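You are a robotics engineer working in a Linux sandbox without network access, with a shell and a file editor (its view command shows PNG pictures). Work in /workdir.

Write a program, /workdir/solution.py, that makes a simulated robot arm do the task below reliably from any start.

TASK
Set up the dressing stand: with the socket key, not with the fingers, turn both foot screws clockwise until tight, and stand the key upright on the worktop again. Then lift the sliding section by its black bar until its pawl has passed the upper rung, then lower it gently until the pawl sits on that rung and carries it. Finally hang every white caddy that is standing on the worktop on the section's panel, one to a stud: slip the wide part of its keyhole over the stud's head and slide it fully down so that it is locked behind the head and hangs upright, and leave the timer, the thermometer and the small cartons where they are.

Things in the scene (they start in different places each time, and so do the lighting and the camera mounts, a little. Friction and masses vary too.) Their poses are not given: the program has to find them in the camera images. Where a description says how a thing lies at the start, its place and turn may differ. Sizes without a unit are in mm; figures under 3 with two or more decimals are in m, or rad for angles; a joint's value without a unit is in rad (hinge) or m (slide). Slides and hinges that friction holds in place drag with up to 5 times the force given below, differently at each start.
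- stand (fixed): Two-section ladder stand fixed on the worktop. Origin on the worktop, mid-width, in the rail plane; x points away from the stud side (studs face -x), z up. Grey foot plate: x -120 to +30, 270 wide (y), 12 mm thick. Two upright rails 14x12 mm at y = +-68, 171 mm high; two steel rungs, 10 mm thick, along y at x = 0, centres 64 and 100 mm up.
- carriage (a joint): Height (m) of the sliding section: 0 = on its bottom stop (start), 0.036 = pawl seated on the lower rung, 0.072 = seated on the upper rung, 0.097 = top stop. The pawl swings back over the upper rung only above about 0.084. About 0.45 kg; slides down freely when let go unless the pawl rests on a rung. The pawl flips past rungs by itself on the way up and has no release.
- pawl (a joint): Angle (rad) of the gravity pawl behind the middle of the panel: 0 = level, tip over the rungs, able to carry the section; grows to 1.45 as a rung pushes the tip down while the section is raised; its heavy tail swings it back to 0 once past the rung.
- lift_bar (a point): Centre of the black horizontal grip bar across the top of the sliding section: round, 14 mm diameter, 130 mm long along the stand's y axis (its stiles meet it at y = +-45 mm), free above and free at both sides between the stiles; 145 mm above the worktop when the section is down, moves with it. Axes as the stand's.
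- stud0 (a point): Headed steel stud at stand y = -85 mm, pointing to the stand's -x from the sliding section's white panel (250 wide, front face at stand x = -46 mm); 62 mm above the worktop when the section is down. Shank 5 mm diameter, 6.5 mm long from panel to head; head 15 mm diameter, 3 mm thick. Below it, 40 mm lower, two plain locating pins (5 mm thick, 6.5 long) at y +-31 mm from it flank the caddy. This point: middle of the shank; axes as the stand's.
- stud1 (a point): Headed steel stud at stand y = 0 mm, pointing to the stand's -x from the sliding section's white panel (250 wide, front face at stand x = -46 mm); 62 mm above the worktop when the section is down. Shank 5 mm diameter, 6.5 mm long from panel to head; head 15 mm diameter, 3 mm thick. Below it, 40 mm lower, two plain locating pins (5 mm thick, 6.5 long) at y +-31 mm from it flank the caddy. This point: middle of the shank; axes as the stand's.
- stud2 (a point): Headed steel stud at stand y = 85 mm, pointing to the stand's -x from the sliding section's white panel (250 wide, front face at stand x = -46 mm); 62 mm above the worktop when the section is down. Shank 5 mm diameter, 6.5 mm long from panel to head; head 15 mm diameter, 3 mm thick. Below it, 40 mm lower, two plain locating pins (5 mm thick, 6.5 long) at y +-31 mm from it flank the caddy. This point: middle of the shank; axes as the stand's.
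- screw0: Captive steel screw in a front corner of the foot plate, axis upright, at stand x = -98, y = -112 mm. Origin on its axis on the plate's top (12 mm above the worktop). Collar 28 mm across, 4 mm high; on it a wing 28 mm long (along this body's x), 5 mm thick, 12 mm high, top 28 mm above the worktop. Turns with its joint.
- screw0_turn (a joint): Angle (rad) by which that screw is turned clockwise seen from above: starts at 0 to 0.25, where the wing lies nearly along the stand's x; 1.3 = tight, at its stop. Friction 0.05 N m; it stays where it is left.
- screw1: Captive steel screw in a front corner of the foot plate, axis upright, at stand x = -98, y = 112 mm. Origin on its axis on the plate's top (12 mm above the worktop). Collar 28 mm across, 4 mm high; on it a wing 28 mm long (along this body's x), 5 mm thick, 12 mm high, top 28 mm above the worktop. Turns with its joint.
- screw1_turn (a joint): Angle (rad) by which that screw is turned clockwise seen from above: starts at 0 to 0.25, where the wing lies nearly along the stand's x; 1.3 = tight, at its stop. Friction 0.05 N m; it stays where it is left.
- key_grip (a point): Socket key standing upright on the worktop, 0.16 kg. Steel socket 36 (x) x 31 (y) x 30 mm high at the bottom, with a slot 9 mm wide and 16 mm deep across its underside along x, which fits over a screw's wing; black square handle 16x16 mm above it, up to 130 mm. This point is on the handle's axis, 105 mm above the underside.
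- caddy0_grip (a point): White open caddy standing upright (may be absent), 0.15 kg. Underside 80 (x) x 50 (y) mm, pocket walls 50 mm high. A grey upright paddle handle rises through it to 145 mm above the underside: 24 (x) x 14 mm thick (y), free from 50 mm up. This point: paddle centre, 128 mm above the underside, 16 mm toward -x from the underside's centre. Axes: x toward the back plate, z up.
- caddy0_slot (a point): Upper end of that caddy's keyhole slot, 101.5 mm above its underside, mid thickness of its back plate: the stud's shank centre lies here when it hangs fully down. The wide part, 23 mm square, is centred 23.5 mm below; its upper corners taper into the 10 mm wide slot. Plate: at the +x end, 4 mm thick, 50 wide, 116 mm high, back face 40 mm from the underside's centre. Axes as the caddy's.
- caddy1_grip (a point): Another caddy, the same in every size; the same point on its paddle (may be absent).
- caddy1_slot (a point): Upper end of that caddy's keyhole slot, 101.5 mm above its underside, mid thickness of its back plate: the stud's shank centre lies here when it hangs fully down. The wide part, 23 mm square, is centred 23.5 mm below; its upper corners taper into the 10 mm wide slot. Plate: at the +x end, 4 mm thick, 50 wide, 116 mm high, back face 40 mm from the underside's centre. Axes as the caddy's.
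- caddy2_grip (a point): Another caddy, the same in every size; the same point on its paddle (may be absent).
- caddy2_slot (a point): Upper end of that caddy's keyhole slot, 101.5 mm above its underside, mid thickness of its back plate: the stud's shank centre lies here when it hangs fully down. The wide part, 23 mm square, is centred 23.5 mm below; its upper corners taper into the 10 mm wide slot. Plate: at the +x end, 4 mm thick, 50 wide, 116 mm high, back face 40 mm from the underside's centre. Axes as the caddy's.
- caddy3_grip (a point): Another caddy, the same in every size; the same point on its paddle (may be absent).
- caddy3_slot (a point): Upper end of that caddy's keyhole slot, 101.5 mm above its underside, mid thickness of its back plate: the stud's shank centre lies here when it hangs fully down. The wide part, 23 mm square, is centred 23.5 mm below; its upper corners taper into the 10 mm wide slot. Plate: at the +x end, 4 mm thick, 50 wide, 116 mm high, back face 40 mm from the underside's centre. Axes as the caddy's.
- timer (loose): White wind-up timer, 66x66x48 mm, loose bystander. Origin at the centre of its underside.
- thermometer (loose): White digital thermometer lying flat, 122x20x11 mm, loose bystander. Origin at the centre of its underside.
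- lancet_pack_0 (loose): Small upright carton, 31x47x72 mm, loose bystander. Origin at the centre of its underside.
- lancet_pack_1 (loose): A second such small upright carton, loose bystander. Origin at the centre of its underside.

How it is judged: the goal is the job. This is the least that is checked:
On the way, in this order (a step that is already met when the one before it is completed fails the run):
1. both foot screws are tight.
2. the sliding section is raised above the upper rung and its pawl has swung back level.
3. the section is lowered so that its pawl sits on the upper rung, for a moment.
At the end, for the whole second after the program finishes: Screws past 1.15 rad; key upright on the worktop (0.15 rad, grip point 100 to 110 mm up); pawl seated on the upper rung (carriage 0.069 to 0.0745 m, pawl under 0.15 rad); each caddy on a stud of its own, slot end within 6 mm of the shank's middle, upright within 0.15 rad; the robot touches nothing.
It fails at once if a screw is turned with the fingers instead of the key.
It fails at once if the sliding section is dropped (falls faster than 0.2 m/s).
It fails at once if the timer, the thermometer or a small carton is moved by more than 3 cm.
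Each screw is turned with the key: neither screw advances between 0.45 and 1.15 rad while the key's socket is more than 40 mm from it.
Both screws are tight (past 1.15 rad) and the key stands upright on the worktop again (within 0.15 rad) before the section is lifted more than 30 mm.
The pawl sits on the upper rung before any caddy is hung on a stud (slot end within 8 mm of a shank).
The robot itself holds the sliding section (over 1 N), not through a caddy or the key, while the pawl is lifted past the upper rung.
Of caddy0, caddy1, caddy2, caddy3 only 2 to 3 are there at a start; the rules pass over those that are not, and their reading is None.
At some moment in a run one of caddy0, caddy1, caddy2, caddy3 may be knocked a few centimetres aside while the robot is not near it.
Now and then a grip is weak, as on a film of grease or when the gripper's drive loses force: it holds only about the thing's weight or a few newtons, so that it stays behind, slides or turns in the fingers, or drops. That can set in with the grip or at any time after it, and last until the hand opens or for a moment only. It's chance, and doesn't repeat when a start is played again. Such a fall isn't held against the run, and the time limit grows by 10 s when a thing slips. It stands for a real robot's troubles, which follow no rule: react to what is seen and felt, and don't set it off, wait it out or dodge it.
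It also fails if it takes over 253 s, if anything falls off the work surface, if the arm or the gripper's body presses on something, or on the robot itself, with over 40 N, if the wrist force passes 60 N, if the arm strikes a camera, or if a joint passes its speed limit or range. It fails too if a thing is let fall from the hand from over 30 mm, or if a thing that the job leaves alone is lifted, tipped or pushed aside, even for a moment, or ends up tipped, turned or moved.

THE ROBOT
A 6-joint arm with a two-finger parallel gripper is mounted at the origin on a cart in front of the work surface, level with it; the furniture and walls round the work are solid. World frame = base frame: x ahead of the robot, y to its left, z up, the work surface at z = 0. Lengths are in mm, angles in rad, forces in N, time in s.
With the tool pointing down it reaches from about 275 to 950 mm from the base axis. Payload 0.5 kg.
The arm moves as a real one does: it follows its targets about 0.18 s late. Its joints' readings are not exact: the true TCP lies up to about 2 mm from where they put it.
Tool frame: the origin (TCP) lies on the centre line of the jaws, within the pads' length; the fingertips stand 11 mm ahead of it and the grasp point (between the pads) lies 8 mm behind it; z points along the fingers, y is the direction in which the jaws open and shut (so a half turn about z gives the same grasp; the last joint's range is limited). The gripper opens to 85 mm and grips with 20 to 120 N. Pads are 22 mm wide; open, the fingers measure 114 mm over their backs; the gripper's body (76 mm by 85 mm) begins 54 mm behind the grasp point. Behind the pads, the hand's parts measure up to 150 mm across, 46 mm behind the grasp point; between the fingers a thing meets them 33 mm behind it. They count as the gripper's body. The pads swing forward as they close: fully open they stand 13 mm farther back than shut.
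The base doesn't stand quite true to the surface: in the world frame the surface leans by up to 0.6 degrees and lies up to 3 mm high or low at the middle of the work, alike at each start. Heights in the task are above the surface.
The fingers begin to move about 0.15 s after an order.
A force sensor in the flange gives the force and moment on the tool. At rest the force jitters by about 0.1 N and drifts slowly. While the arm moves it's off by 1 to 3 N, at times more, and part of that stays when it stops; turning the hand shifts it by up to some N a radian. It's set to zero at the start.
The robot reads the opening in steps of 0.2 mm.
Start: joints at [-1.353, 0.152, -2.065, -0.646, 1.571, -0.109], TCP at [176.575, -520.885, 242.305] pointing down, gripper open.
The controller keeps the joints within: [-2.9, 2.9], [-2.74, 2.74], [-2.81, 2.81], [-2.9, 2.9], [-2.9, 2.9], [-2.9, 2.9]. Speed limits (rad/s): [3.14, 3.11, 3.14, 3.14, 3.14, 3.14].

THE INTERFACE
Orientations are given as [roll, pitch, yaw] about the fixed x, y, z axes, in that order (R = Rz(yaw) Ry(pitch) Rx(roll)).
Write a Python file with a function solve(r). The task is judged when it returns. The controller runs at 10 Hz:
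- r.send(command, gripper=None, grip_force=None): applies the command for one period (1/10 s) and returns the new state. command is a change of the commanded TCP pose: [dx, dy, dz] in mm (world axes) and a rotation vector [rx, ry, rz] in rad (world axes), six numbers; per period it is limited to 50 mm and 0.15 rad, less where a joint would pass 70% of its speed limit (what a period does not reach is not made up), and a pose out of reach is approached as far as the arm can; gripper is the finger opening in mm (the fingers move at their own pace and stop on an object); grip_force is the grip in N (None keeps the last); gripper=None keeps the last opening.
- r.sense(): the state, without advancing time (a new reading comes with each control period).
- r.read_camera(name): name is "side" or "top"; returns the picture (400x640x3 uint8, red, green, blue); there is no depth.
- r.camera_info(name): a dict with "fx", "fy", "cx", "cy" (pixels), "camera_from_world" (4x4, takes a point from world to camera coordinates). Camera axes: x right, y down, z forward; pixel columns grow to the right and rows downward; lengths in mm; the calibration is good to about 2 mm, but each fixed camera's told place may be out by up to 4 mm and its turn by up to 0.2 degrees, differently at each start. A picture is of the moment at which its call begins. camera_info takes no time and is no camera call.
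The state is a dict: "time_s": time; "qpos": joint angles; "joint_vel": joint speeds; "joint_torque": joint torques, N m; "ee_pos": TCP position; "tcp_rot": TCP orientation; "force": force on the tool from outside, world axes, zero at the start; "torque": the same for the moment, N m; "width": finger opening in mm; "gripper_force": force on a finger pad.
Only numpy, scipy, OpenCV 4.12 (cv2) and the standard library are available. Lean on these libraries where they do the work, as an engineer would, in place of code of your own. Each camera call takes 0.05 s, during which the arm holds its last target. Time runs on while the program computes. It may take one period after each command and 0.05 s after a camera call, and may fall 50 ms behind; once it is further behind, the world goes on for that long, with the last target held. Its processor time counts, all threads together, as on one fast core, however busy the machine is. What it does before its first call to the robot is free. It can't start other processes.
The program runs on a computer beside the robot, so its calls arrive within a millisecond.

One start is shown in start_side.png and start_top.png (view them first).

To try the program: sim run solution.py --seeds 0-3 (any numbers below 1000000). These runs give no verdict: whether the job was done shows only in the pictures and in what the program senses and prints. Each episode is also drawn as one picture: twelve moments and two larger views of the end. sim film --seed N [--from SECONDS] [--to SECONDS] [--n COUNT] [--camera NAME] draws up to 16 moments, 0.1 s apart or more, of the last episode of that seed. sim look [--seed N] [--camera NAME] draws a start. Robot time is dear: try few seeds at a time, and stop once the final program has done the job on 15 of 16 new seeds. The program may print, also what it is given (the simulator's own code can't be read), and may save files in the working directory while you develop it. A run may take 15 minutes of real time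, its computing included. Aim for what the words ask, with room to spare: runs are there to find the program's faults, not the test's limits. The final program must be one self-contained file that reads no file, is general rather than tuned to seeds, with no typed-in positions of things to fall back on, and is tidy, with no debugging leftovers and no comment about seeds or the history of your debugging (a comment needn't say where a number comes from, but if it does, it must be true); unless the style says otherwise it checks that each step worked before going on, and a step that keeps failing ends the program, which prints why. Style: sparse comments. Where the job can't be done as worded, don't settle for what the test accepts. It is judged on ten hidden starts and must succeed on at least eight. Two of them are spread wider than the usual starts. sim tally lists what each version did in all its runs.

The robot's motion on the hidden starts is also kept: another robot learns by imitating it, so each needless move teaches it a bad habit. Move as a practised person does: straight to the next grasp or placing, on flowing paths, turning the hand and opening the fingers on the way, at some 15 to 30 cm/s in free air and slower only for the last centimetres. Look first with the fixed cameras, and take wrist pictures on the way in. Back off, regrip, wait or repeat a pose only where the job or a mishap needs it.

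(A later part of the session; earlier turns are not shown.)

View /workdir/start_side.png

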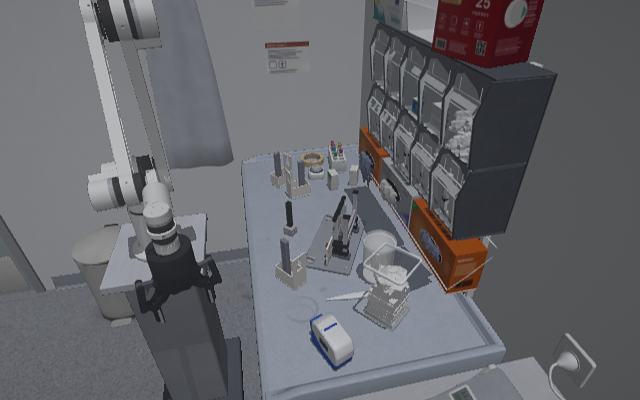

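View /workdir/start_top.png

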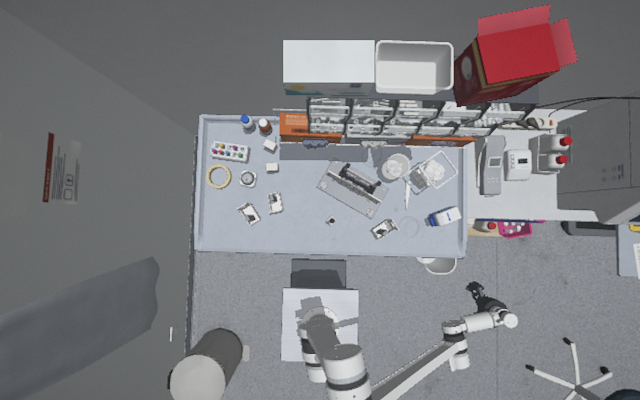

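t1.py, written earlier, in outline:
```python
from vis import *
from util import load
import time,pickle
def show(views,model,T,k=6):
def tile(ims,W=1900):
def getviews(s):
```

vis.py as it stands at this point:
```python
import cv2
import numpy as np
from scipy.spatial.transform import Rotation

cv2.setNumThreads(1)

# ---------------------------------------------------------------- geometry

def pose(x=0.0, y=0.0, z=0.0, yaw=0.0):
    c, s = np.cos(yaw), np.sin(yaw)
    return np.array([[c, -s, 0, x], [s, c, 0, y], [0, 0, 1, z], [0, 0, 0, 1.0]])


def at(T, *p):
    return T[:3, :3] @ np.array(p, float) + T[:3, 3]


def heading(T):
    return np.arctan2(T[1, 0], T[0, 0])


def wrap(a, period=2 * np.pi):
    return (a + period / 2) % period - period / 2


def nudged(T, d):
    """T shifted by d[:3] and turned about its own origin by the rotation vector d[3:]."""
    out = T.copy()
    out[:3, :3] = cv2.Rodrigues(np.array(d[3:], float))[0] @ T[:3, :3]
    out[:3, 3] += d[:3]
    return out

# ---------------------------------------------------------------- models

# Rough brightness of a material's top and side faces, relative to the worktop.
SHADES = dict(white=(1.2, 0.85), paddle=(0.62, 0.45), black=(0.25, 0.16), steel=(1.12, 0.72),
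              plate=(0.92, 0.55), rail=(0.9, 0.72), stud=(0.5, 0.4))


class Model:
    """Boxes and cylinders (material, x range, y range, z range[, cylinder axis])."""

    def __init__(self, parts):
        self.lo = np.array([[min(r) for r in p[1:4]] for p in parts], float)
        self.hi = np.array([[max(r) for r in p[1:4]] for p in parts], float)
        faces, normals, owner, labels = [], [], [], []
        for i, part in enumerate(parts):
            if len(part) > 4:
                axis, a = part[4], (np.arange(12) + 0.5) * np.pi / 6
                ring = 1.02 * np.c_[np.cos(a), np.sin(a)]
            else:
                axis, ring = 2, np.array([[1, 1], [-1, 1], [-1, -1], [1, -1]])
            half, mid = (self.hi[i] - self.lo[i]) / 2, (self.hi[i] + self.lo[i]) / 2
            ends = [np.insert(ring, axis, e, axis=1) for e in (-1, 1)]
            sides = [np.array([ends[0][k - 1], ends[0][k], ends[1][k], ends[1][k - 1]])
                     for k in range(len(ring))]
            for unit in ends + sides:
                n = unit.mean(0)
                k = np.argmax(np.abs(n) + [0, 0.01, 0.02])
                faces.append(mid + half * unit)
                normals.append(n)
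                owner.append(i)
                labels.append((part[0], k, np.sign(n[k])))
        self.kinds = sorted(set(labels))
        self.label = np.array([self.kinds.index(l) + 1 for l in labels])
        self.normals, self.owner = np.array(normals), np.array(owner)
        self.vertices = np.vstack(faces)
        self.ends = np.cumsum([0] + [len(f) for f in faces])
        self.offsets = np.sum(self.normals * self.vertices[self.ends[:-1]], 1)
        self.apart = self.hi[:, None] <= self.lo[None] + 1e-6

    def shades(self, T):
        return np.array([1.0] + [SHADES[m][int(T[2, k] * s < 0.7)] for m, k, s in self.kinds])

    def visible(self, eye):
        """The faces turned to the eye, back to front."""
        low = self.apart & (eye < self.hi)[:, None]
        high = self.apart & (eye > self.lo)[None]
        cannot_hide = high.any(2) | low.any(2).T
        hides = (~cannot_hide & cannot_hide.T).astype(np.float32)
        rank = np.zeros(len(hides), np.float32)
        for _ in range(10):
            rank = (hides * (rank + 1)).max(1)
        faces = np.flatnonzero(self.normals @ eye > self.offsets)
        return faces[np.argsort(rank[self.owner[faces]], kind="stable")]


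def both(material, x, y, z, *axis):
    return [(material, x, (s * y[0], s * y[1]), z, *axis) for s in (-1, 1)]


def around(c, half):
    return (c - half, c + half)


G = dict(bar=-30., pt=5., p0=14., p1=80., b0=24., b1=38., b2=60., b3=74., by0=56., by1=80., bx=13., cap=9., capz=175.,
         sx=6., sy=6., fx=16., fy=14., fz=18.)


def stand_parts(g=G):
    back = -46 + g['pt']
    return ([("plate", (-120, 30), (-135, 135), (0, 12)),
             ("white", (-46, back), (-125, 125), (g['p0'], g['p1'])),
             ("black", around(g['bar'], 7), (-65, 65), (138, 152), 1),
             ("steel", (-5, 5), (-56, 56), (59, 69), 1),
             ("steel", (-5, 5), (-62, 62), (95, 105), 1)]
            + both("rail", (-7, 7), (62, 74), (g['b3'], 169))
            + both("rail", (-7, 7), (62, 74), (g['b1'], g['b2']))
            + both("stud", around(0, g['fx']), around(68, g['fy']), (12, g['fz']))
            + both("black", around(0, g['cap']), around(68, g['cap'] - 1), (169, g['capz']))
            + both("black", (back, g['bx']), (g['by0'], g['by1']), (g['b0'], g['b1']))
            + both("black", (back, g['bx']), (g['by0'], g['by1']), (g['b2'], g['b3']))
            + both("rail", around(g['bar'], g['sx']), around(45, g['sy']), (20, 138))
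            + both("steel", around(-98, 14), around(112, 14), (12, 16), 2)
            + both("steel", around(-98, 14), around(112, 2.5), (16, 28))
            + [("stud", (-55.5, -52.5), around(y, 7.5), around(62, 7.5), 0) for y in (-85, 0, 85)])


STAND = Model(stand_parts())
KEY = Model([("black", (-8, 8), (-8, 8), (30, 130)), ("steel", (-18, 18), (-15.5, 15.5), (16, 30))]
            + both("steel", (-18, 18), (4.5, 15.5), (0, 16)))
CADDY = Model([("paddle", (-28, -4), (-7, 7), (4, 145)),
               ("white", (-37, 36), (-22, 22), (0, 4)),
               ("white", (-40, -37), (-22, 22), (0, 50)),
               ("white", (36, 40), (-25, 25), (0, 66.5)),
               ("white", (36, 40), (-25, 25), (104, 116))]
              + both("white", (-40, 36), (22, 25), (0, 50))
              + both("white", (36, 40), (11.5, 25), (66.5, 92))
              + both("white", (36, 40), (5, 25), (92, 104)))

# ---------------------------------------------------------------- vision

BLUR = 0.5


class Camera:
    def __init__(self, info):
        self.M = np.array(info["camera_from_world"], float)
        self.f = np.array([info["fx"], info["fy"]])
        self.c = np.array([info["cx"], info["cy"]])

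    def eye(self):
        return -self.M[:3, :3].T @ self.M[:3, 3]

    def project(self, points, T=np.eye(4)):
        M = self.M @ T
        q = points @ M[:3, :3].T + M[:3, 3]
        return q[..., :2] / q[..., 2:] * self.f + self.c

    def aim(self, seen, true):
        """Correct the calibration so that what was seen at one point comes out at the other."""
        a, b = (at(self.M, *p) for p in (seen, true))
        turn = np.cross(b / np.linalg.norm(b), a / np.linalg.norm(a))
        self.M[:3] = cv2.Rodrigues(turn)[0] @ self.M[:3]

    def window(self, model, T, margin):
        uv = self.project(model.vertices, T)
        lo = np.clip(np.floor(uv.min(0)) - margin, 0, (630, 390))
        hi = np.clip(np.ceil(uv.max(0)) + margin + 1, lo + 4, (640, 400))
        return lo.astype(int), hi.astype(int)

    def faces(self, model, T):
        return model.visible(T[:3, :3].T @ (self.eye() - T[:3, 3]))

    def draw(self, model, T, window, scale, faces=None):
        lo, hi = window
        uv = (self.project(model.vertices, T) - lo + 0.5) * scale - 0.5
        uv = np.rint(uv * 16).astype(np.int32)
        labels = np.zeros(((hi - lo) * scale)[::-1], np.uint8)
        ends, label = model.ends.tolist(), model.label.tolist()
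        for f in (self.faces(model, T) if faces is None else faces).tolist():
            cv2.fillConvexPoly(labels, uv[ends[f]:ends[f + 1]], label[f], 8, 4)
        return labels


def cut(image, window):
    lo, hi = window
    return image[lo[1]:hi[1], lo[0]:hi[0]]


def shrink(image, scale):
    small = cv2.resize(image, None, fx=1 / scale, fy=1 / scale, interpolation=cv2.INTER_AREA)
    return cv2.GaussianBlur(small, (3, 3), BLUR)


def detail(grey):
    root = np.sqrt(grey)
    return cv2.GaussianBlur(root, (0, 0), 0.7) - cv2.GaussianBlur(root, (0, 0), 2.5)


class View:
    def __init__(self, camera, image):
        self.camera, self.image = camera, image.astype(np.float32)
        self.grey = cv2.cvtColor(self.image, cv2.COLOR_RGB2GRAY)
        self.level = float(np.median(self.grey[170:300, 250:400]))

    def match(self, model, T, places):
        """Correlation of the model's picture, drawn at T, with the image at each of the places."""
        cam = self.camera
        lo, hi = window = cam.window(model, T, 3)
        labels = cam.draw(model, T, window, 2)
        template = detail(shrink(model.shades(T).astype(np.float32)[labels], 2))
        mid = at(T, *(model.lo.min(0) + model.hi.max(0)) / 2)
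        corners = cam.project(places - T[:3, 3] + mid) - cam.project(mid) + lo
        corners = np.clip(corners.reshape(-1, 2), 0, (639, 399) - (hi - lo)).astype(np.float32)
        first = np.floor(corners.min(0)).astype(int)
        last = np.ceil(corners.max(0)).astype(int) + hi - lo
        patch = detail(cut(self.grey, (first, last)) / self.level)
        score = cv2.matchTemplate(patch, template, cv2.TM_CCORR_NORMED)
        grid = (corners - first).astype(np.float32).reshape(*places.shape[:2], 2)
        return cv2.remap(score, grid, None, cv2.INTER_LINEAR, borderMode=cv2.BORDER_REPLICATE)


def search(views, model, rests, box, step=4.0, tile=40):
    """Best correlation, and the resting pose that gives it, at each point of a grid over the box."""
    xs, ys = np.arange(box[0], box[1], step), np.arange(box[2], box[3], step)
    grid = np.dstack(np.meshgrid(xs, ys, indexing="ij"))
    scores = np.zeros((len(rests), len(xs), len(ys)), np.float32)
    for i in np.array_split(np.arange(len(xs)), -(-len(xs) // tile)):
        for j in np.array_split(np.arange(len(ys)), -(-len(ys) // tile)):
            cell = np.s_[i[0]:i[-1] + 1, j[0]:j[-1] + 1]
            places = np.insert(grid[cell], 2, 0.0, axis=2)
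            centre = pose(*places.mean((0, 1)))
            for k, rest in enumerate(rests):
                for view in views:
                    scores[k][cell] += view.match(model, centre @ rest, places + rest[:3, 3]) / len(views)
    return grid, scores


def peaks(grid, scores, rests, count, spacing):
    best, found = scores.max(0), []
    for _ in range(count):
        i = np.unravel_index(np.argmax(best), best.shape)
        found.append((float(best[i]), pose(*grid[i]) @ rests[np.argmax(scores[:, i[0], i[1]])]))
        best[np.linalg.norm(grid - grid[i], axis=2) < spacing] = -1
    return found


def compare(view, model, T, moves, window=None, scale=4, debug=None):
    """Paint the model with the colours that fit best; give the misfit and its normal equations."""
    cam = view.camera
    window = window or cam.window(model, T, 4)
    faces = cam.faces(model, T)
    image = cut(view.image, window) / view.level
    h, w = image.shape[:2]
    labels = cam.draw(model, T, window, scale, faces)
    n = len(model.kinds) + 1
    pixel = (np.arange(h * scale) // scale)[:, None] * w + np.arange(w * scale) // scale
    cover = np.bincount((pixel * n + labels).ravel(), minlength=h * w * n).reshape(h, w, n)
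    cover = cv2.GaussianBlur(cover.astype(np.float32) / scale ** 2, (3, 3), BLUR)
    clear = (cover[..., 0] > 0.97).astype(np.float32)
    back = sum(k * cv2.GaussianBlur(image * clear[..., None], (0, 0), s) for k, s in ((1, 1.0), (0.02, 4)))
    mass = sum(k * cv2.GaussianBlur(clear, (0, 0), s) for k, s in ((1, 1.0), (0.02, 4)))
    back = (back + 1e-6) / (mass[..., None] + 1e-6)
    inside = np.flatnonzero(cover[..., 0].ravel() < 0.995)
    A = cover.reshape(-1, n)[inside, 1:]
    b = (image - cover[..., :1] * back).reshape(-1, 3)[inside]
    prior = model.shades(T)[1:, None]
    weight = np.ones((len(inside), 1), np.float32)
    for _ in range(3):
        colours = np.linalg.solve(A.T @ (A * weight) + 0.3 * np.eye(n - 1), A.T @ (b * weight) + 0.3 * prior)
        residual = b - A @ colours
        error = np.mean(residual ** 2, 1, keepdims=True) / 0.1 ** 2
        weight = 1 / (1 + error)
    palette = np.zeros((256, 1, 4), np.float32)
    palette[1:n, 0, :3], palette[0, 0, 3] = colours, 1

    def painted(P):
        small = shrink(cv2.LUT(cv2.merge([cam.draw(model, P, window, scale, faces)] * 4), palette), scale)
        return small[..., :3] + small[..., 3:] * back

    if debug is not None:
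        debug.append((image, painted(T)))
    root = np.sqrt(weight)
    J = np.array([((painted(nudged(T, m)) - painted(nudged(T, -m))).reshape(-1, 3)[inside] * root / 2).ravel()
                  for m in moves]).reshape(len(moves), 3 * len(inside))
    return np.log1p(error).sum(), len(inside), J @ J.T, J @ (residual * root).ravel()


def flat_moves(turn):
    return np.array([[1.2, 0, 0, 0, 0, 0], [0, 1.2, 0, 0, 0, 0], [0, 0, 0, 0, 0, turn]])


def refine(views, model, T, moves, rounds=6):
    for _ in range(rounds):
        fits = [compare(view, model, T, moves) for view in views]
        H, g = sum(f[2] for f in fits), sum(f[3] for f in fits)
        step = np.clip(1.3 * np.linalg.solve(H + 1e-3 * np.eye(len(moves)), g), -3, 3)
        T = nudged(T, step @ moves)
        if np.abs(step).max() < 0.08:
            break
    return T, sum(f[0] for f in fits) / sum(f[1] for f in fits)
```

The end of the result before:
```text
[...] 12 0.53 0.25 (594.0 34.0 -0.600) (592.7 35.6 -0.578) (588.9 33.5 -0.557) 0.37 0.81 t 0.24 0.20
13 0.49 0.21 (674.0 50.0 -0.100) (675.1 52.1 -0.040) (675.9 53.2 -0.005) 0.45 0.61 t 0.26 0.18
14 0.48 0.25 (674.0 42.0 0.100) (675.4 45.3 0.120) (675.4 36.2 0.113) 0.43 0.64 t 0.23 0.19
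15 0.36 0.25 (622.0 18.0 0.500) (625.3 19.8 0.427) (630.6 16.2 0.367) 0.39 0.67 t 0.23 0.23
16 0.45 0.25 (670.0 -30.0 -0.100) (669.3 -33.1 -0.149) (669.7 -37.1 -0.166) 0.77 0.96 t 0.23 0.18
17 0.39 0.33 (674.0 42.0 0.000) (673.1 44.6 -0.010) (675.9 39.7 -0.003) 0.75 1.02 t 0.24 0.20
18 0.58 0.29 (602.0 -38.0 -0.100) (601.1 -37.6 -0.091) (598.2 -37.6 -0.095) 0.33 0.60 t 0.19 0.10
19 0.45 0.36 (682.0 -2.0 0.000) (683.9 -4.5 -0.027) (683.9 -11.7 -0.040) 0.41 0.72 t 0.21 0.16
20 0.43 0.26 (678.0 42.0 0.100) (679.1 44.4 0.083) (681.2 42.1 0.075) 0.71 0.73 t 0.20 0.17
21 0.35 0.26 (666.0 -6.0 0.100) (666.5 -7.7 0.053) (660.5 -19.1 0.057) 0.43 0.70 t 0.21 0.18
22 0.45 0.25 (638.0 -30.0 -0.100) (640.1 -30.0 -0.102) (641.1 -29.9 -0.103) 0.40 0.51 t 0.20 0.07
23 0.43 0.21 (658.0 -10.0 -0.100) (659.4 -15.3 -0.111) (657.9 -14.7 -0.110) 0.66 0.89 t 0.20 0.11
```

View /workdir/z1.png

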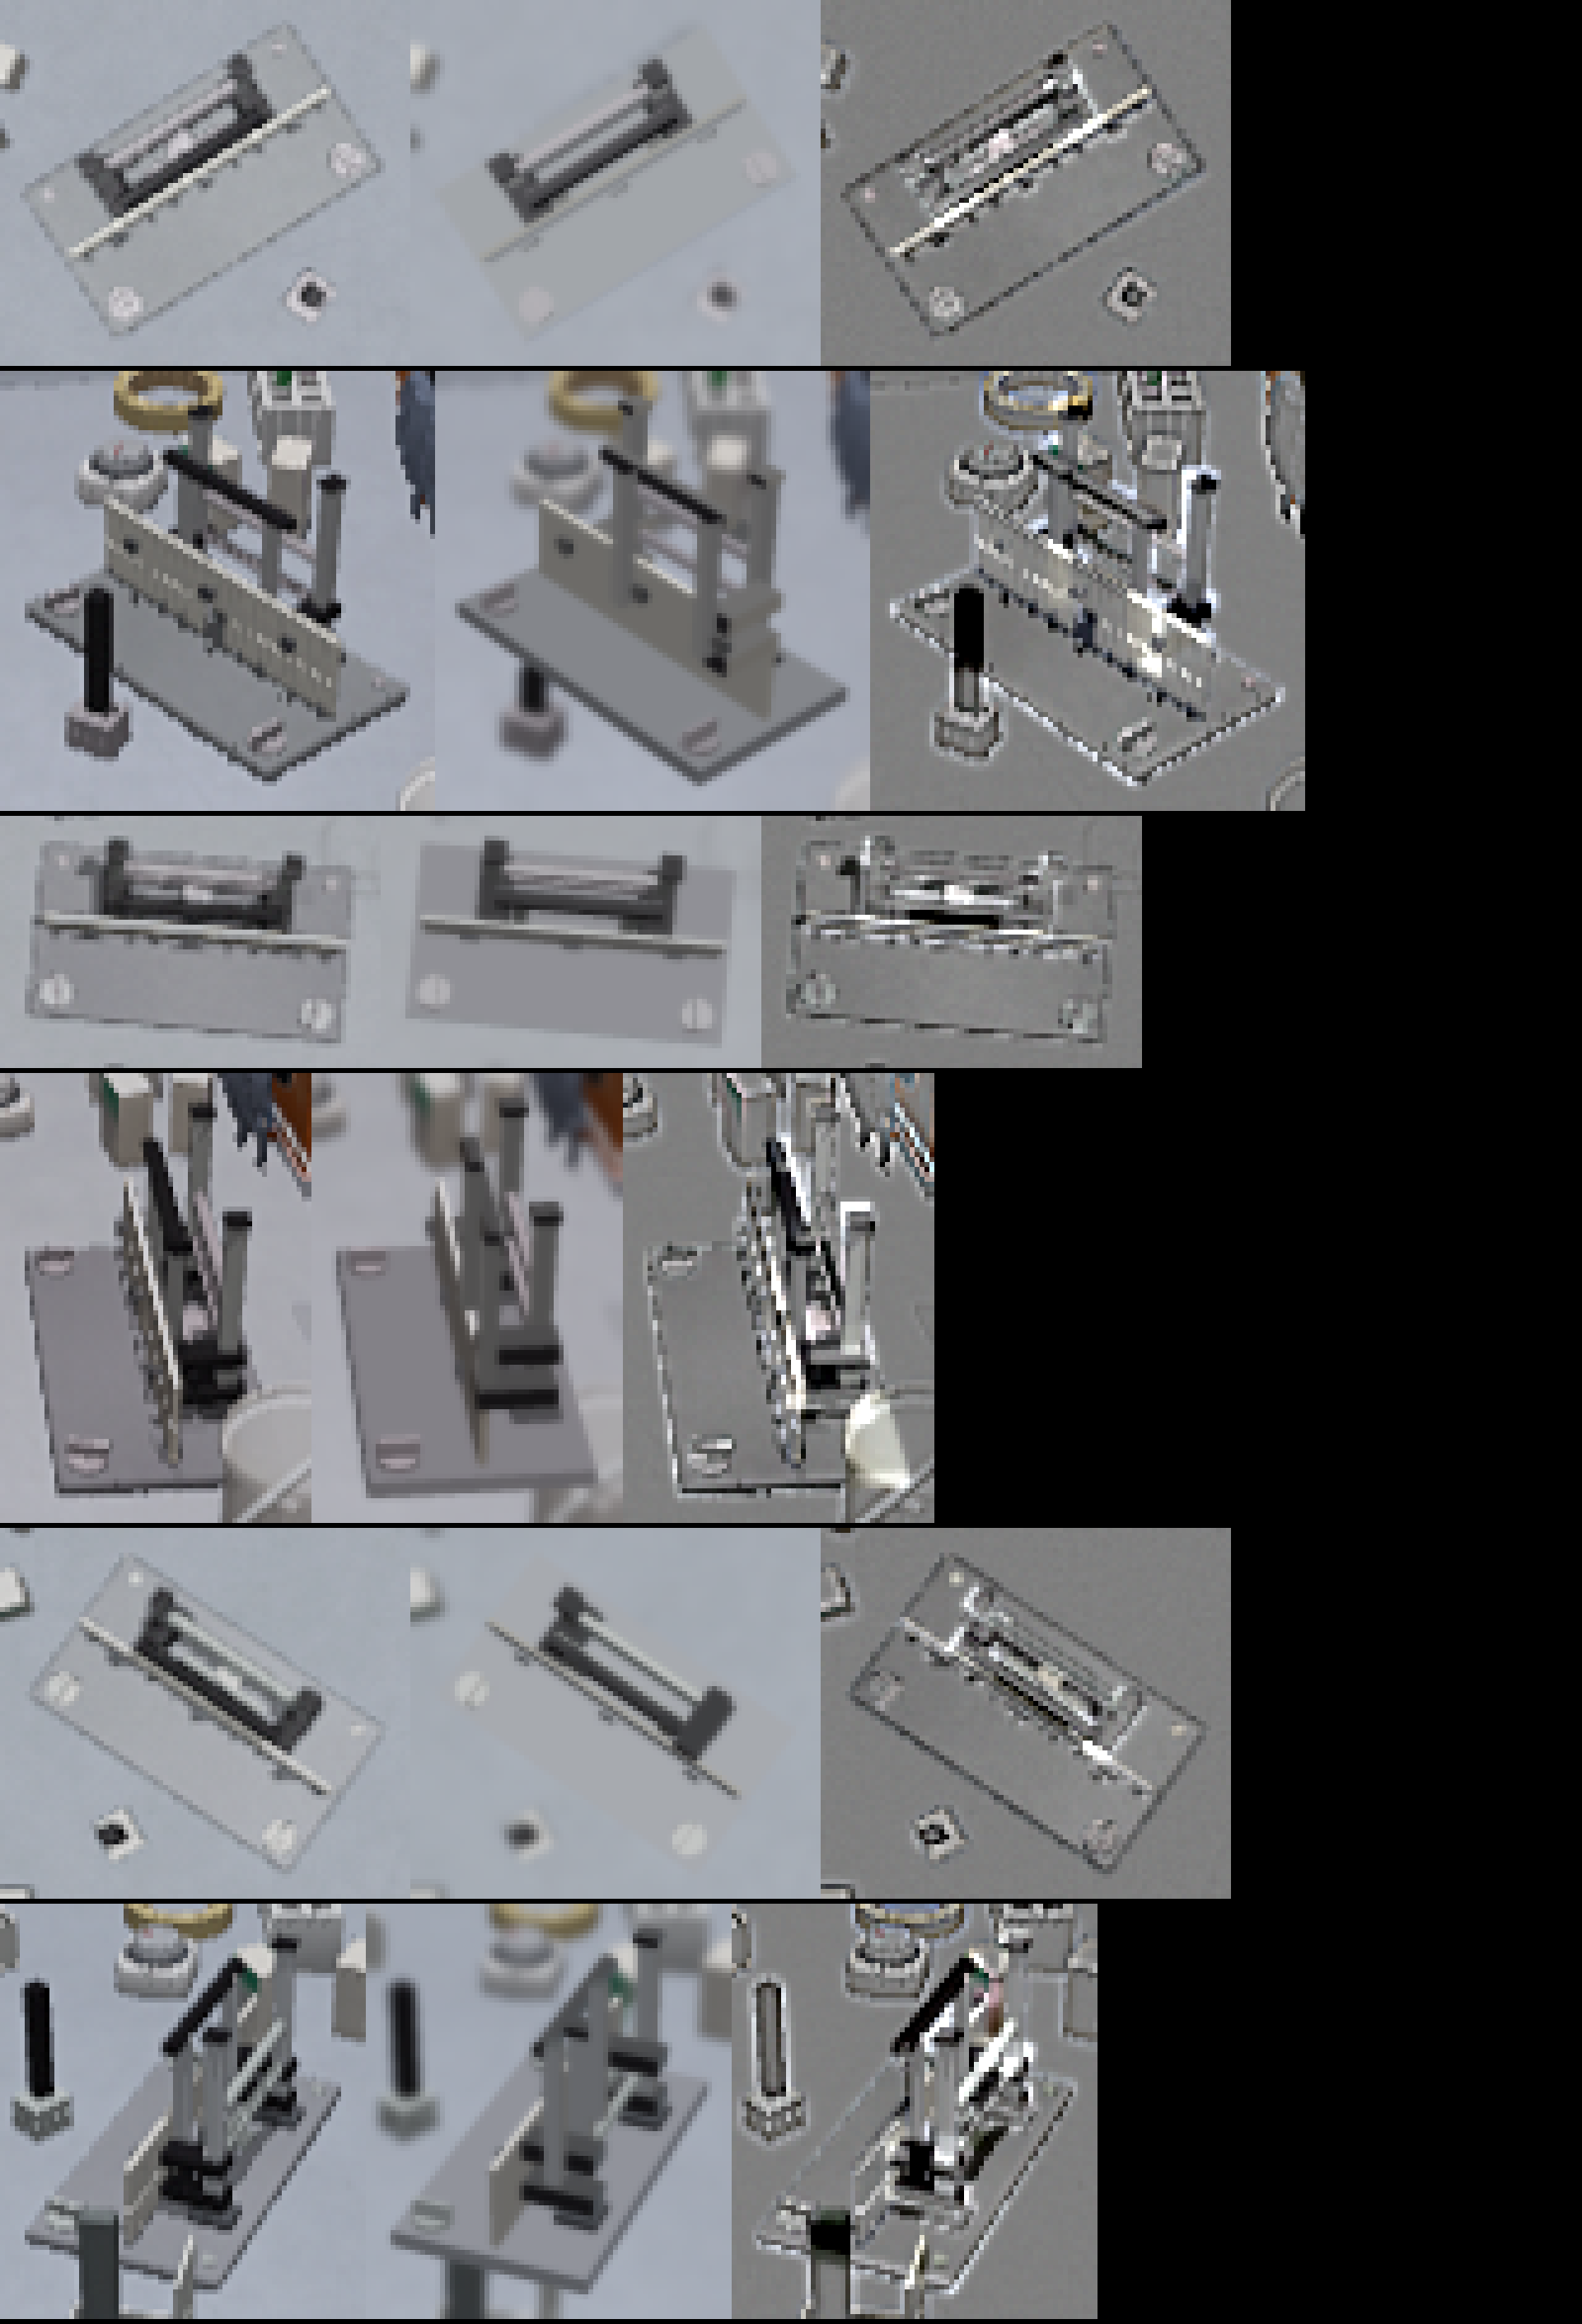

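```bash
cd /workdir; python3 - <<'E'
s=open('vis.py').read()
a=s.index('        low = self.apart &');b=s.index('        rank = np.zeros')
s=s[:a]+'''        lo, hi = self.lo - eye, self.hi - eye
        hides = self.apart.any(2) | self.apart.any(2).T
        hides &= ~(self.apart & (hi <= 0)[:, None]).any(2)
        hides &= ~(self.apart & (lo >= 0)[None]).any(2).T
        for u, v in ((0, 1), (1, 2), (2, 0)):
            corners = np.array([a[:, u] + 1j * b[:, v] for a in (lo, hi) for b in (lo, hi)])
            angles = np.angle(corners / corners.mean())
            first, last = angles.min(0), angles.max(0)
            wide = last - first > 3
            overlap = (first[:, None] < last - 1e-5) | wide | wide[:, None]
            hides &= overlap & overlap.T
'''+s[b:]
s=s.replace('''        rank = np.zeros(len(hides), np.float32)
        for _ in range(10):''','''        rank = np.zeros(len(hides), int)
        for _ in range(12):''')
s=s.replace('''             ("steel", (-5, 5), (-62, 62), (95, 105), 1)]''','''             ("steel", (-5, 5), (-62, 62), (95, 105), 1),
             ("steel", (g['wx0'], g['wx1']), around(0, g['wy']), (g['wz'] - 8, g['wz'])),
             ("black", (back, g['cx']), around(0, 38), (g['cz0'], g['cz1']))]''')
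s=s.replace("fz=18.)","fz=18., wx0=-24., wx1=-6., wy=9., wz=40., cx=-30., cz0=22., cz1=70.)")
s=s.replace("by0=56., by1=80.","by0=58., by1=78.")
s=s.replace('(-5, 5), (-56, 56)',"(-5, 5), (-g['by0'], g['by0'])").replace("around(45, g['sy']), (20, 138)","around(45, g['sy']), (g['p0'], 138)")
open('vis.py','w').write(s)
E
cat > fitg.py <<'E'
import vis,pickle,sys
from vis import *
from t1 import *
from multiprocessing import Pool
res=pickle.load(open('stand.pkl','rb'))
S=[0,2,3,4,5,7,8,10,12,13,14,15,18,19,22,9]
VV={s:getviews(s) for s in range(24)}
def cost(a):
    g,res=a; vis.BLUR=g['blur']; m=Model(stand_parts(g)); c=0
    for s in S:
        for v,T in zip(VV[s],res[s]):
            e,n,_,_=compare(v,m,T,[]); c+=e-0.25*n
    return c
def rf(a):
    s,g,P=a; vis.BLUR=g['blur']; m=Model(stand_parts(g))
    return tuple(refine([v],m,T,flat_moves(0.012),10)[0] for v,T in zip(VV[s],P))
g=dict(G,blur=0.5)
with Pool(4) as p:
  for it in range(6):
    res=dict(zip(range(24),p.map(rf,[(s,g,res[s]) for s in range(24)])))
    for k in g:
        st=(0.04 if k=='blur' else 1)*[3,2,2,1,1,1][it]*(0.5 if k in('pt','bar') and it>2 else 1)
        c=[dict(g,**{k:g[k]+d*st}) for d in (0,-1,1,-2,2) ]
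        c=[x for x in c if x['pt']>1 and x['blur']>0.1]
        r=p.map(cost,[(x,res) for x in c]); g=c[int(np.argmin(r))]
    print(it,min(r),g,flush=True)
pickle.dump(res,open('stand.pkl','wb'))
vis.BLUR=g['blur'];m=Model(stand_parts(g));ims=[]
for s in range(24):
    Tt,Ts=res[s];print(s,f(Tt),(Ts-Tt)[:2,3].round(1),round(heading(Ts)-heading(Tt),3))
    if s in(3,12,5): ims+=show(VV[s][:1],m,Tt)+show(VV[s][1:],m,Ts)
cv2.imwrite('z1.png',tile(ims))
E
export OPENBLAS_NUM_THREADS=1; time python3 fitg.py
```

View /workdir/z1.png

```text
0 14431.173141325597 {'bar': -33.0, 'pt': 5.0, 'p0': 8.0, 'p1': 80.0, 'b0': 24.0, 'b1': 41.0, 'b2': 54.0, 'b3': 68.0, 'by0': 58.0, 'by1': 78.0, 'bx': 10.0, 'cap': 3.0, 'capz': 169.0, 'sx': 6.0, 'sy': 3.0, 'fx': 16.0, 'fy': 14.0, 'fz': 21.0, 'wx0': -21.0, 'wx1': -3.0, 'wy': 12.0, 'wz': 37.0, 'cx': -33.0, 'cz0': 16.0, 'cz1': 67.0, 'blur': 0.5}
1 12528.121541506895 {'bar': -35.0, 'pt': 5.0, 'p0': 6.0, 'p1': 80.0, 'b0': 22.0, 'b1': 39.0, 'b2': 54.0, 'b3': 66.0, 'by0': 58.0, 'by1': 78.0, 'bx': 10.0, 'cap': 7.0, 'capz': 169.0, 'sx': 6.0, 'sy': 5.0, 'fx': 16.0, 'fy': 14.0, 'fz': 21.0, 'wx0': -21.0, 'wx1': -3.0, 'wy': 10.0, 'wz': 37.0, 'cx': -37.0, 'cz0': 12.0, 'cz1': 63.0, 'blur': 0.5}
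2 12015.96595603594 {'bar': -35.0, 'pt': 5.0, 'p0': 6.0, 'p1': 80.0, 'b0': 22.0, 'b1': 37.0, 'b2': 54.0, 'b3': 66.0, 'by0': 58.0, 'by1': 78.0, 'bx': 10.0, 'cap': 9.0, 'capz': 169.0, 'sx': 6.0, 'sy': 3.0, 'fx': 16.0, 'fy': 14.0, 'fz': 21.0, 'wx0': -19.0, 'wx1': -3.0, 'wy': 10.0, 'wz': 37.0, 'cx': -37.0, 'cz0': 8.0, 'cz1': 61.0, 'blur': 0.5}
3 11557.529492171809 {'bar': -35.5, 'pt': 5.5, 'p0': 6.0, 'p1': 80.0, 'b0': 23.0, 'b1': 38.0, 'b2': 55.0, 'b3': 66.0, 'by0': 58.0, 'by1': 78.0, 'bx': 10.0, 'cap': 8.0, 'capz': 169.0, 'sx': 6.0, 'sy': 4.0, 'fx': 17.0, 'fy': 13.0, 'fz': 22.0, 'wx0': -20.0, 'wx1': -3.0, 'wy': 10.0, 'wz': 37.0, 'cx': -37.0, 'cz0': 6.0, 'cz1': 61.0, 'blur': 0.46}
4 11428.552266501056 {'bar': -35.5, 'pt': 5.5, 'p0': 5.0, 'p1': 80.0, 'b0': 23.0, 'b1': 38.0, 'b2': 55.0, 'b3': 66.0, 'by0': 58.0, 'by1': 78.0, 'bx': 10.0, 'cap': 8.0, 'capz': 169.0, 'sx': 6.0, 'sy': 4.0, 'fx': 17.0, 'fy': 13.0, 'fz': 22.0, 'wx0': -20.0, 'wx1': -3.0, 'wy': 10.0, 'wz': 37.0, 'cx': -37.0, 'cz0': 4.0, 'cz1': 60.0, 'blur': 0.38}
5 11344.238808488772 {'bar': -35.5, 'pt': 5.5, 'p0': 7.0, 'p1': 80.0, 'b0': 23.0, 'b1': 38.0, 'b2': 55.0, 'b3': 66.0, 'by0': 58.0, 'by1': 78.0, 'bx': 10.0, 'cap': 8.0, 'capz': 169.0, 'sx': 6.0, 'sy': 3.0, 'fx': 17.0, 'fy': 13.0, 'fz': 22.0, 'wx0': -20.0, 'wx1': -3.0, 'wy': 10.0, 'wz': 37.0, 'cx': -37.0, 'cz0': 2.0, 'cz1': 61.0, 'blur': 0.38}
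0 (657.4 106.1 0.165) [-3.7  0.1] -0.002
1 (678.8 -18.3 0.015) [  6.  -10.9] -0.005
2 (598.2 -121.4 -0.631) [-2.4  2.8] 0.01
3 (614.5 72.3 0.559) [ 1.6 -1.5] -0.008
4 (657.0 -1.3 0.109) [ 2.6 -4.6] 0.001
5 (676.9 -48.9 -0.106) [-0.3  0.9] 0.0
6 (669.0 -8.1 0.113) [3.2 2.7] -0.011
7 (639.3 -62.2 -0.402) [-4.2 -1. ] 0.004
8 (619.0 -36.2 -0.202) [ 1.5 -7. ] 0.002
9 (659.9 11.5 0.258) [-9.6 -0.6] -0.004
10 (651.6 -28.5 -0.402) [-1.5  3. ] 0.006
11 (585.1 54.1 -0.193) [8.1 6.6] 0.006
12 (593.5 35.5 -0.575) [-4.2 -3.5] 0.011
13 (680.1 53.2 -0.000) [-3.6 -0.1] -0.001
14 (676.7 45.7 0.120) [-1.1 -9.8] -0.005
15 (631.7 21.0 0.371) [-0.3 -5.7] -0.01
16 (674.2 -34.7 -0.169) [ 2.2 -3.2] 0.007
17 (672.9 46.3 -0.002) [ 3.8 -9. ] -0.0
18 (601.8 -37.8 -0.092) [-3.3 -0.1] -0.002
19 (686.0 -5.6 -0.039) [-1.8 -7.2] 0.0
20 (681.2 44.5 0.080) [ 0.8 -3.3] -0.003
21 (668.2 -9.2 0.048) [ -7.3 -11.6] 0.006
22 (643.2 -30.2 -0.103) [-1.7  0.4] 0.002
23 (661.7 -16.4 -0.112) [-3.3  1.8] 0.007

real	0m48.184s
user	2m2.111s
sys	0m18.631s
```

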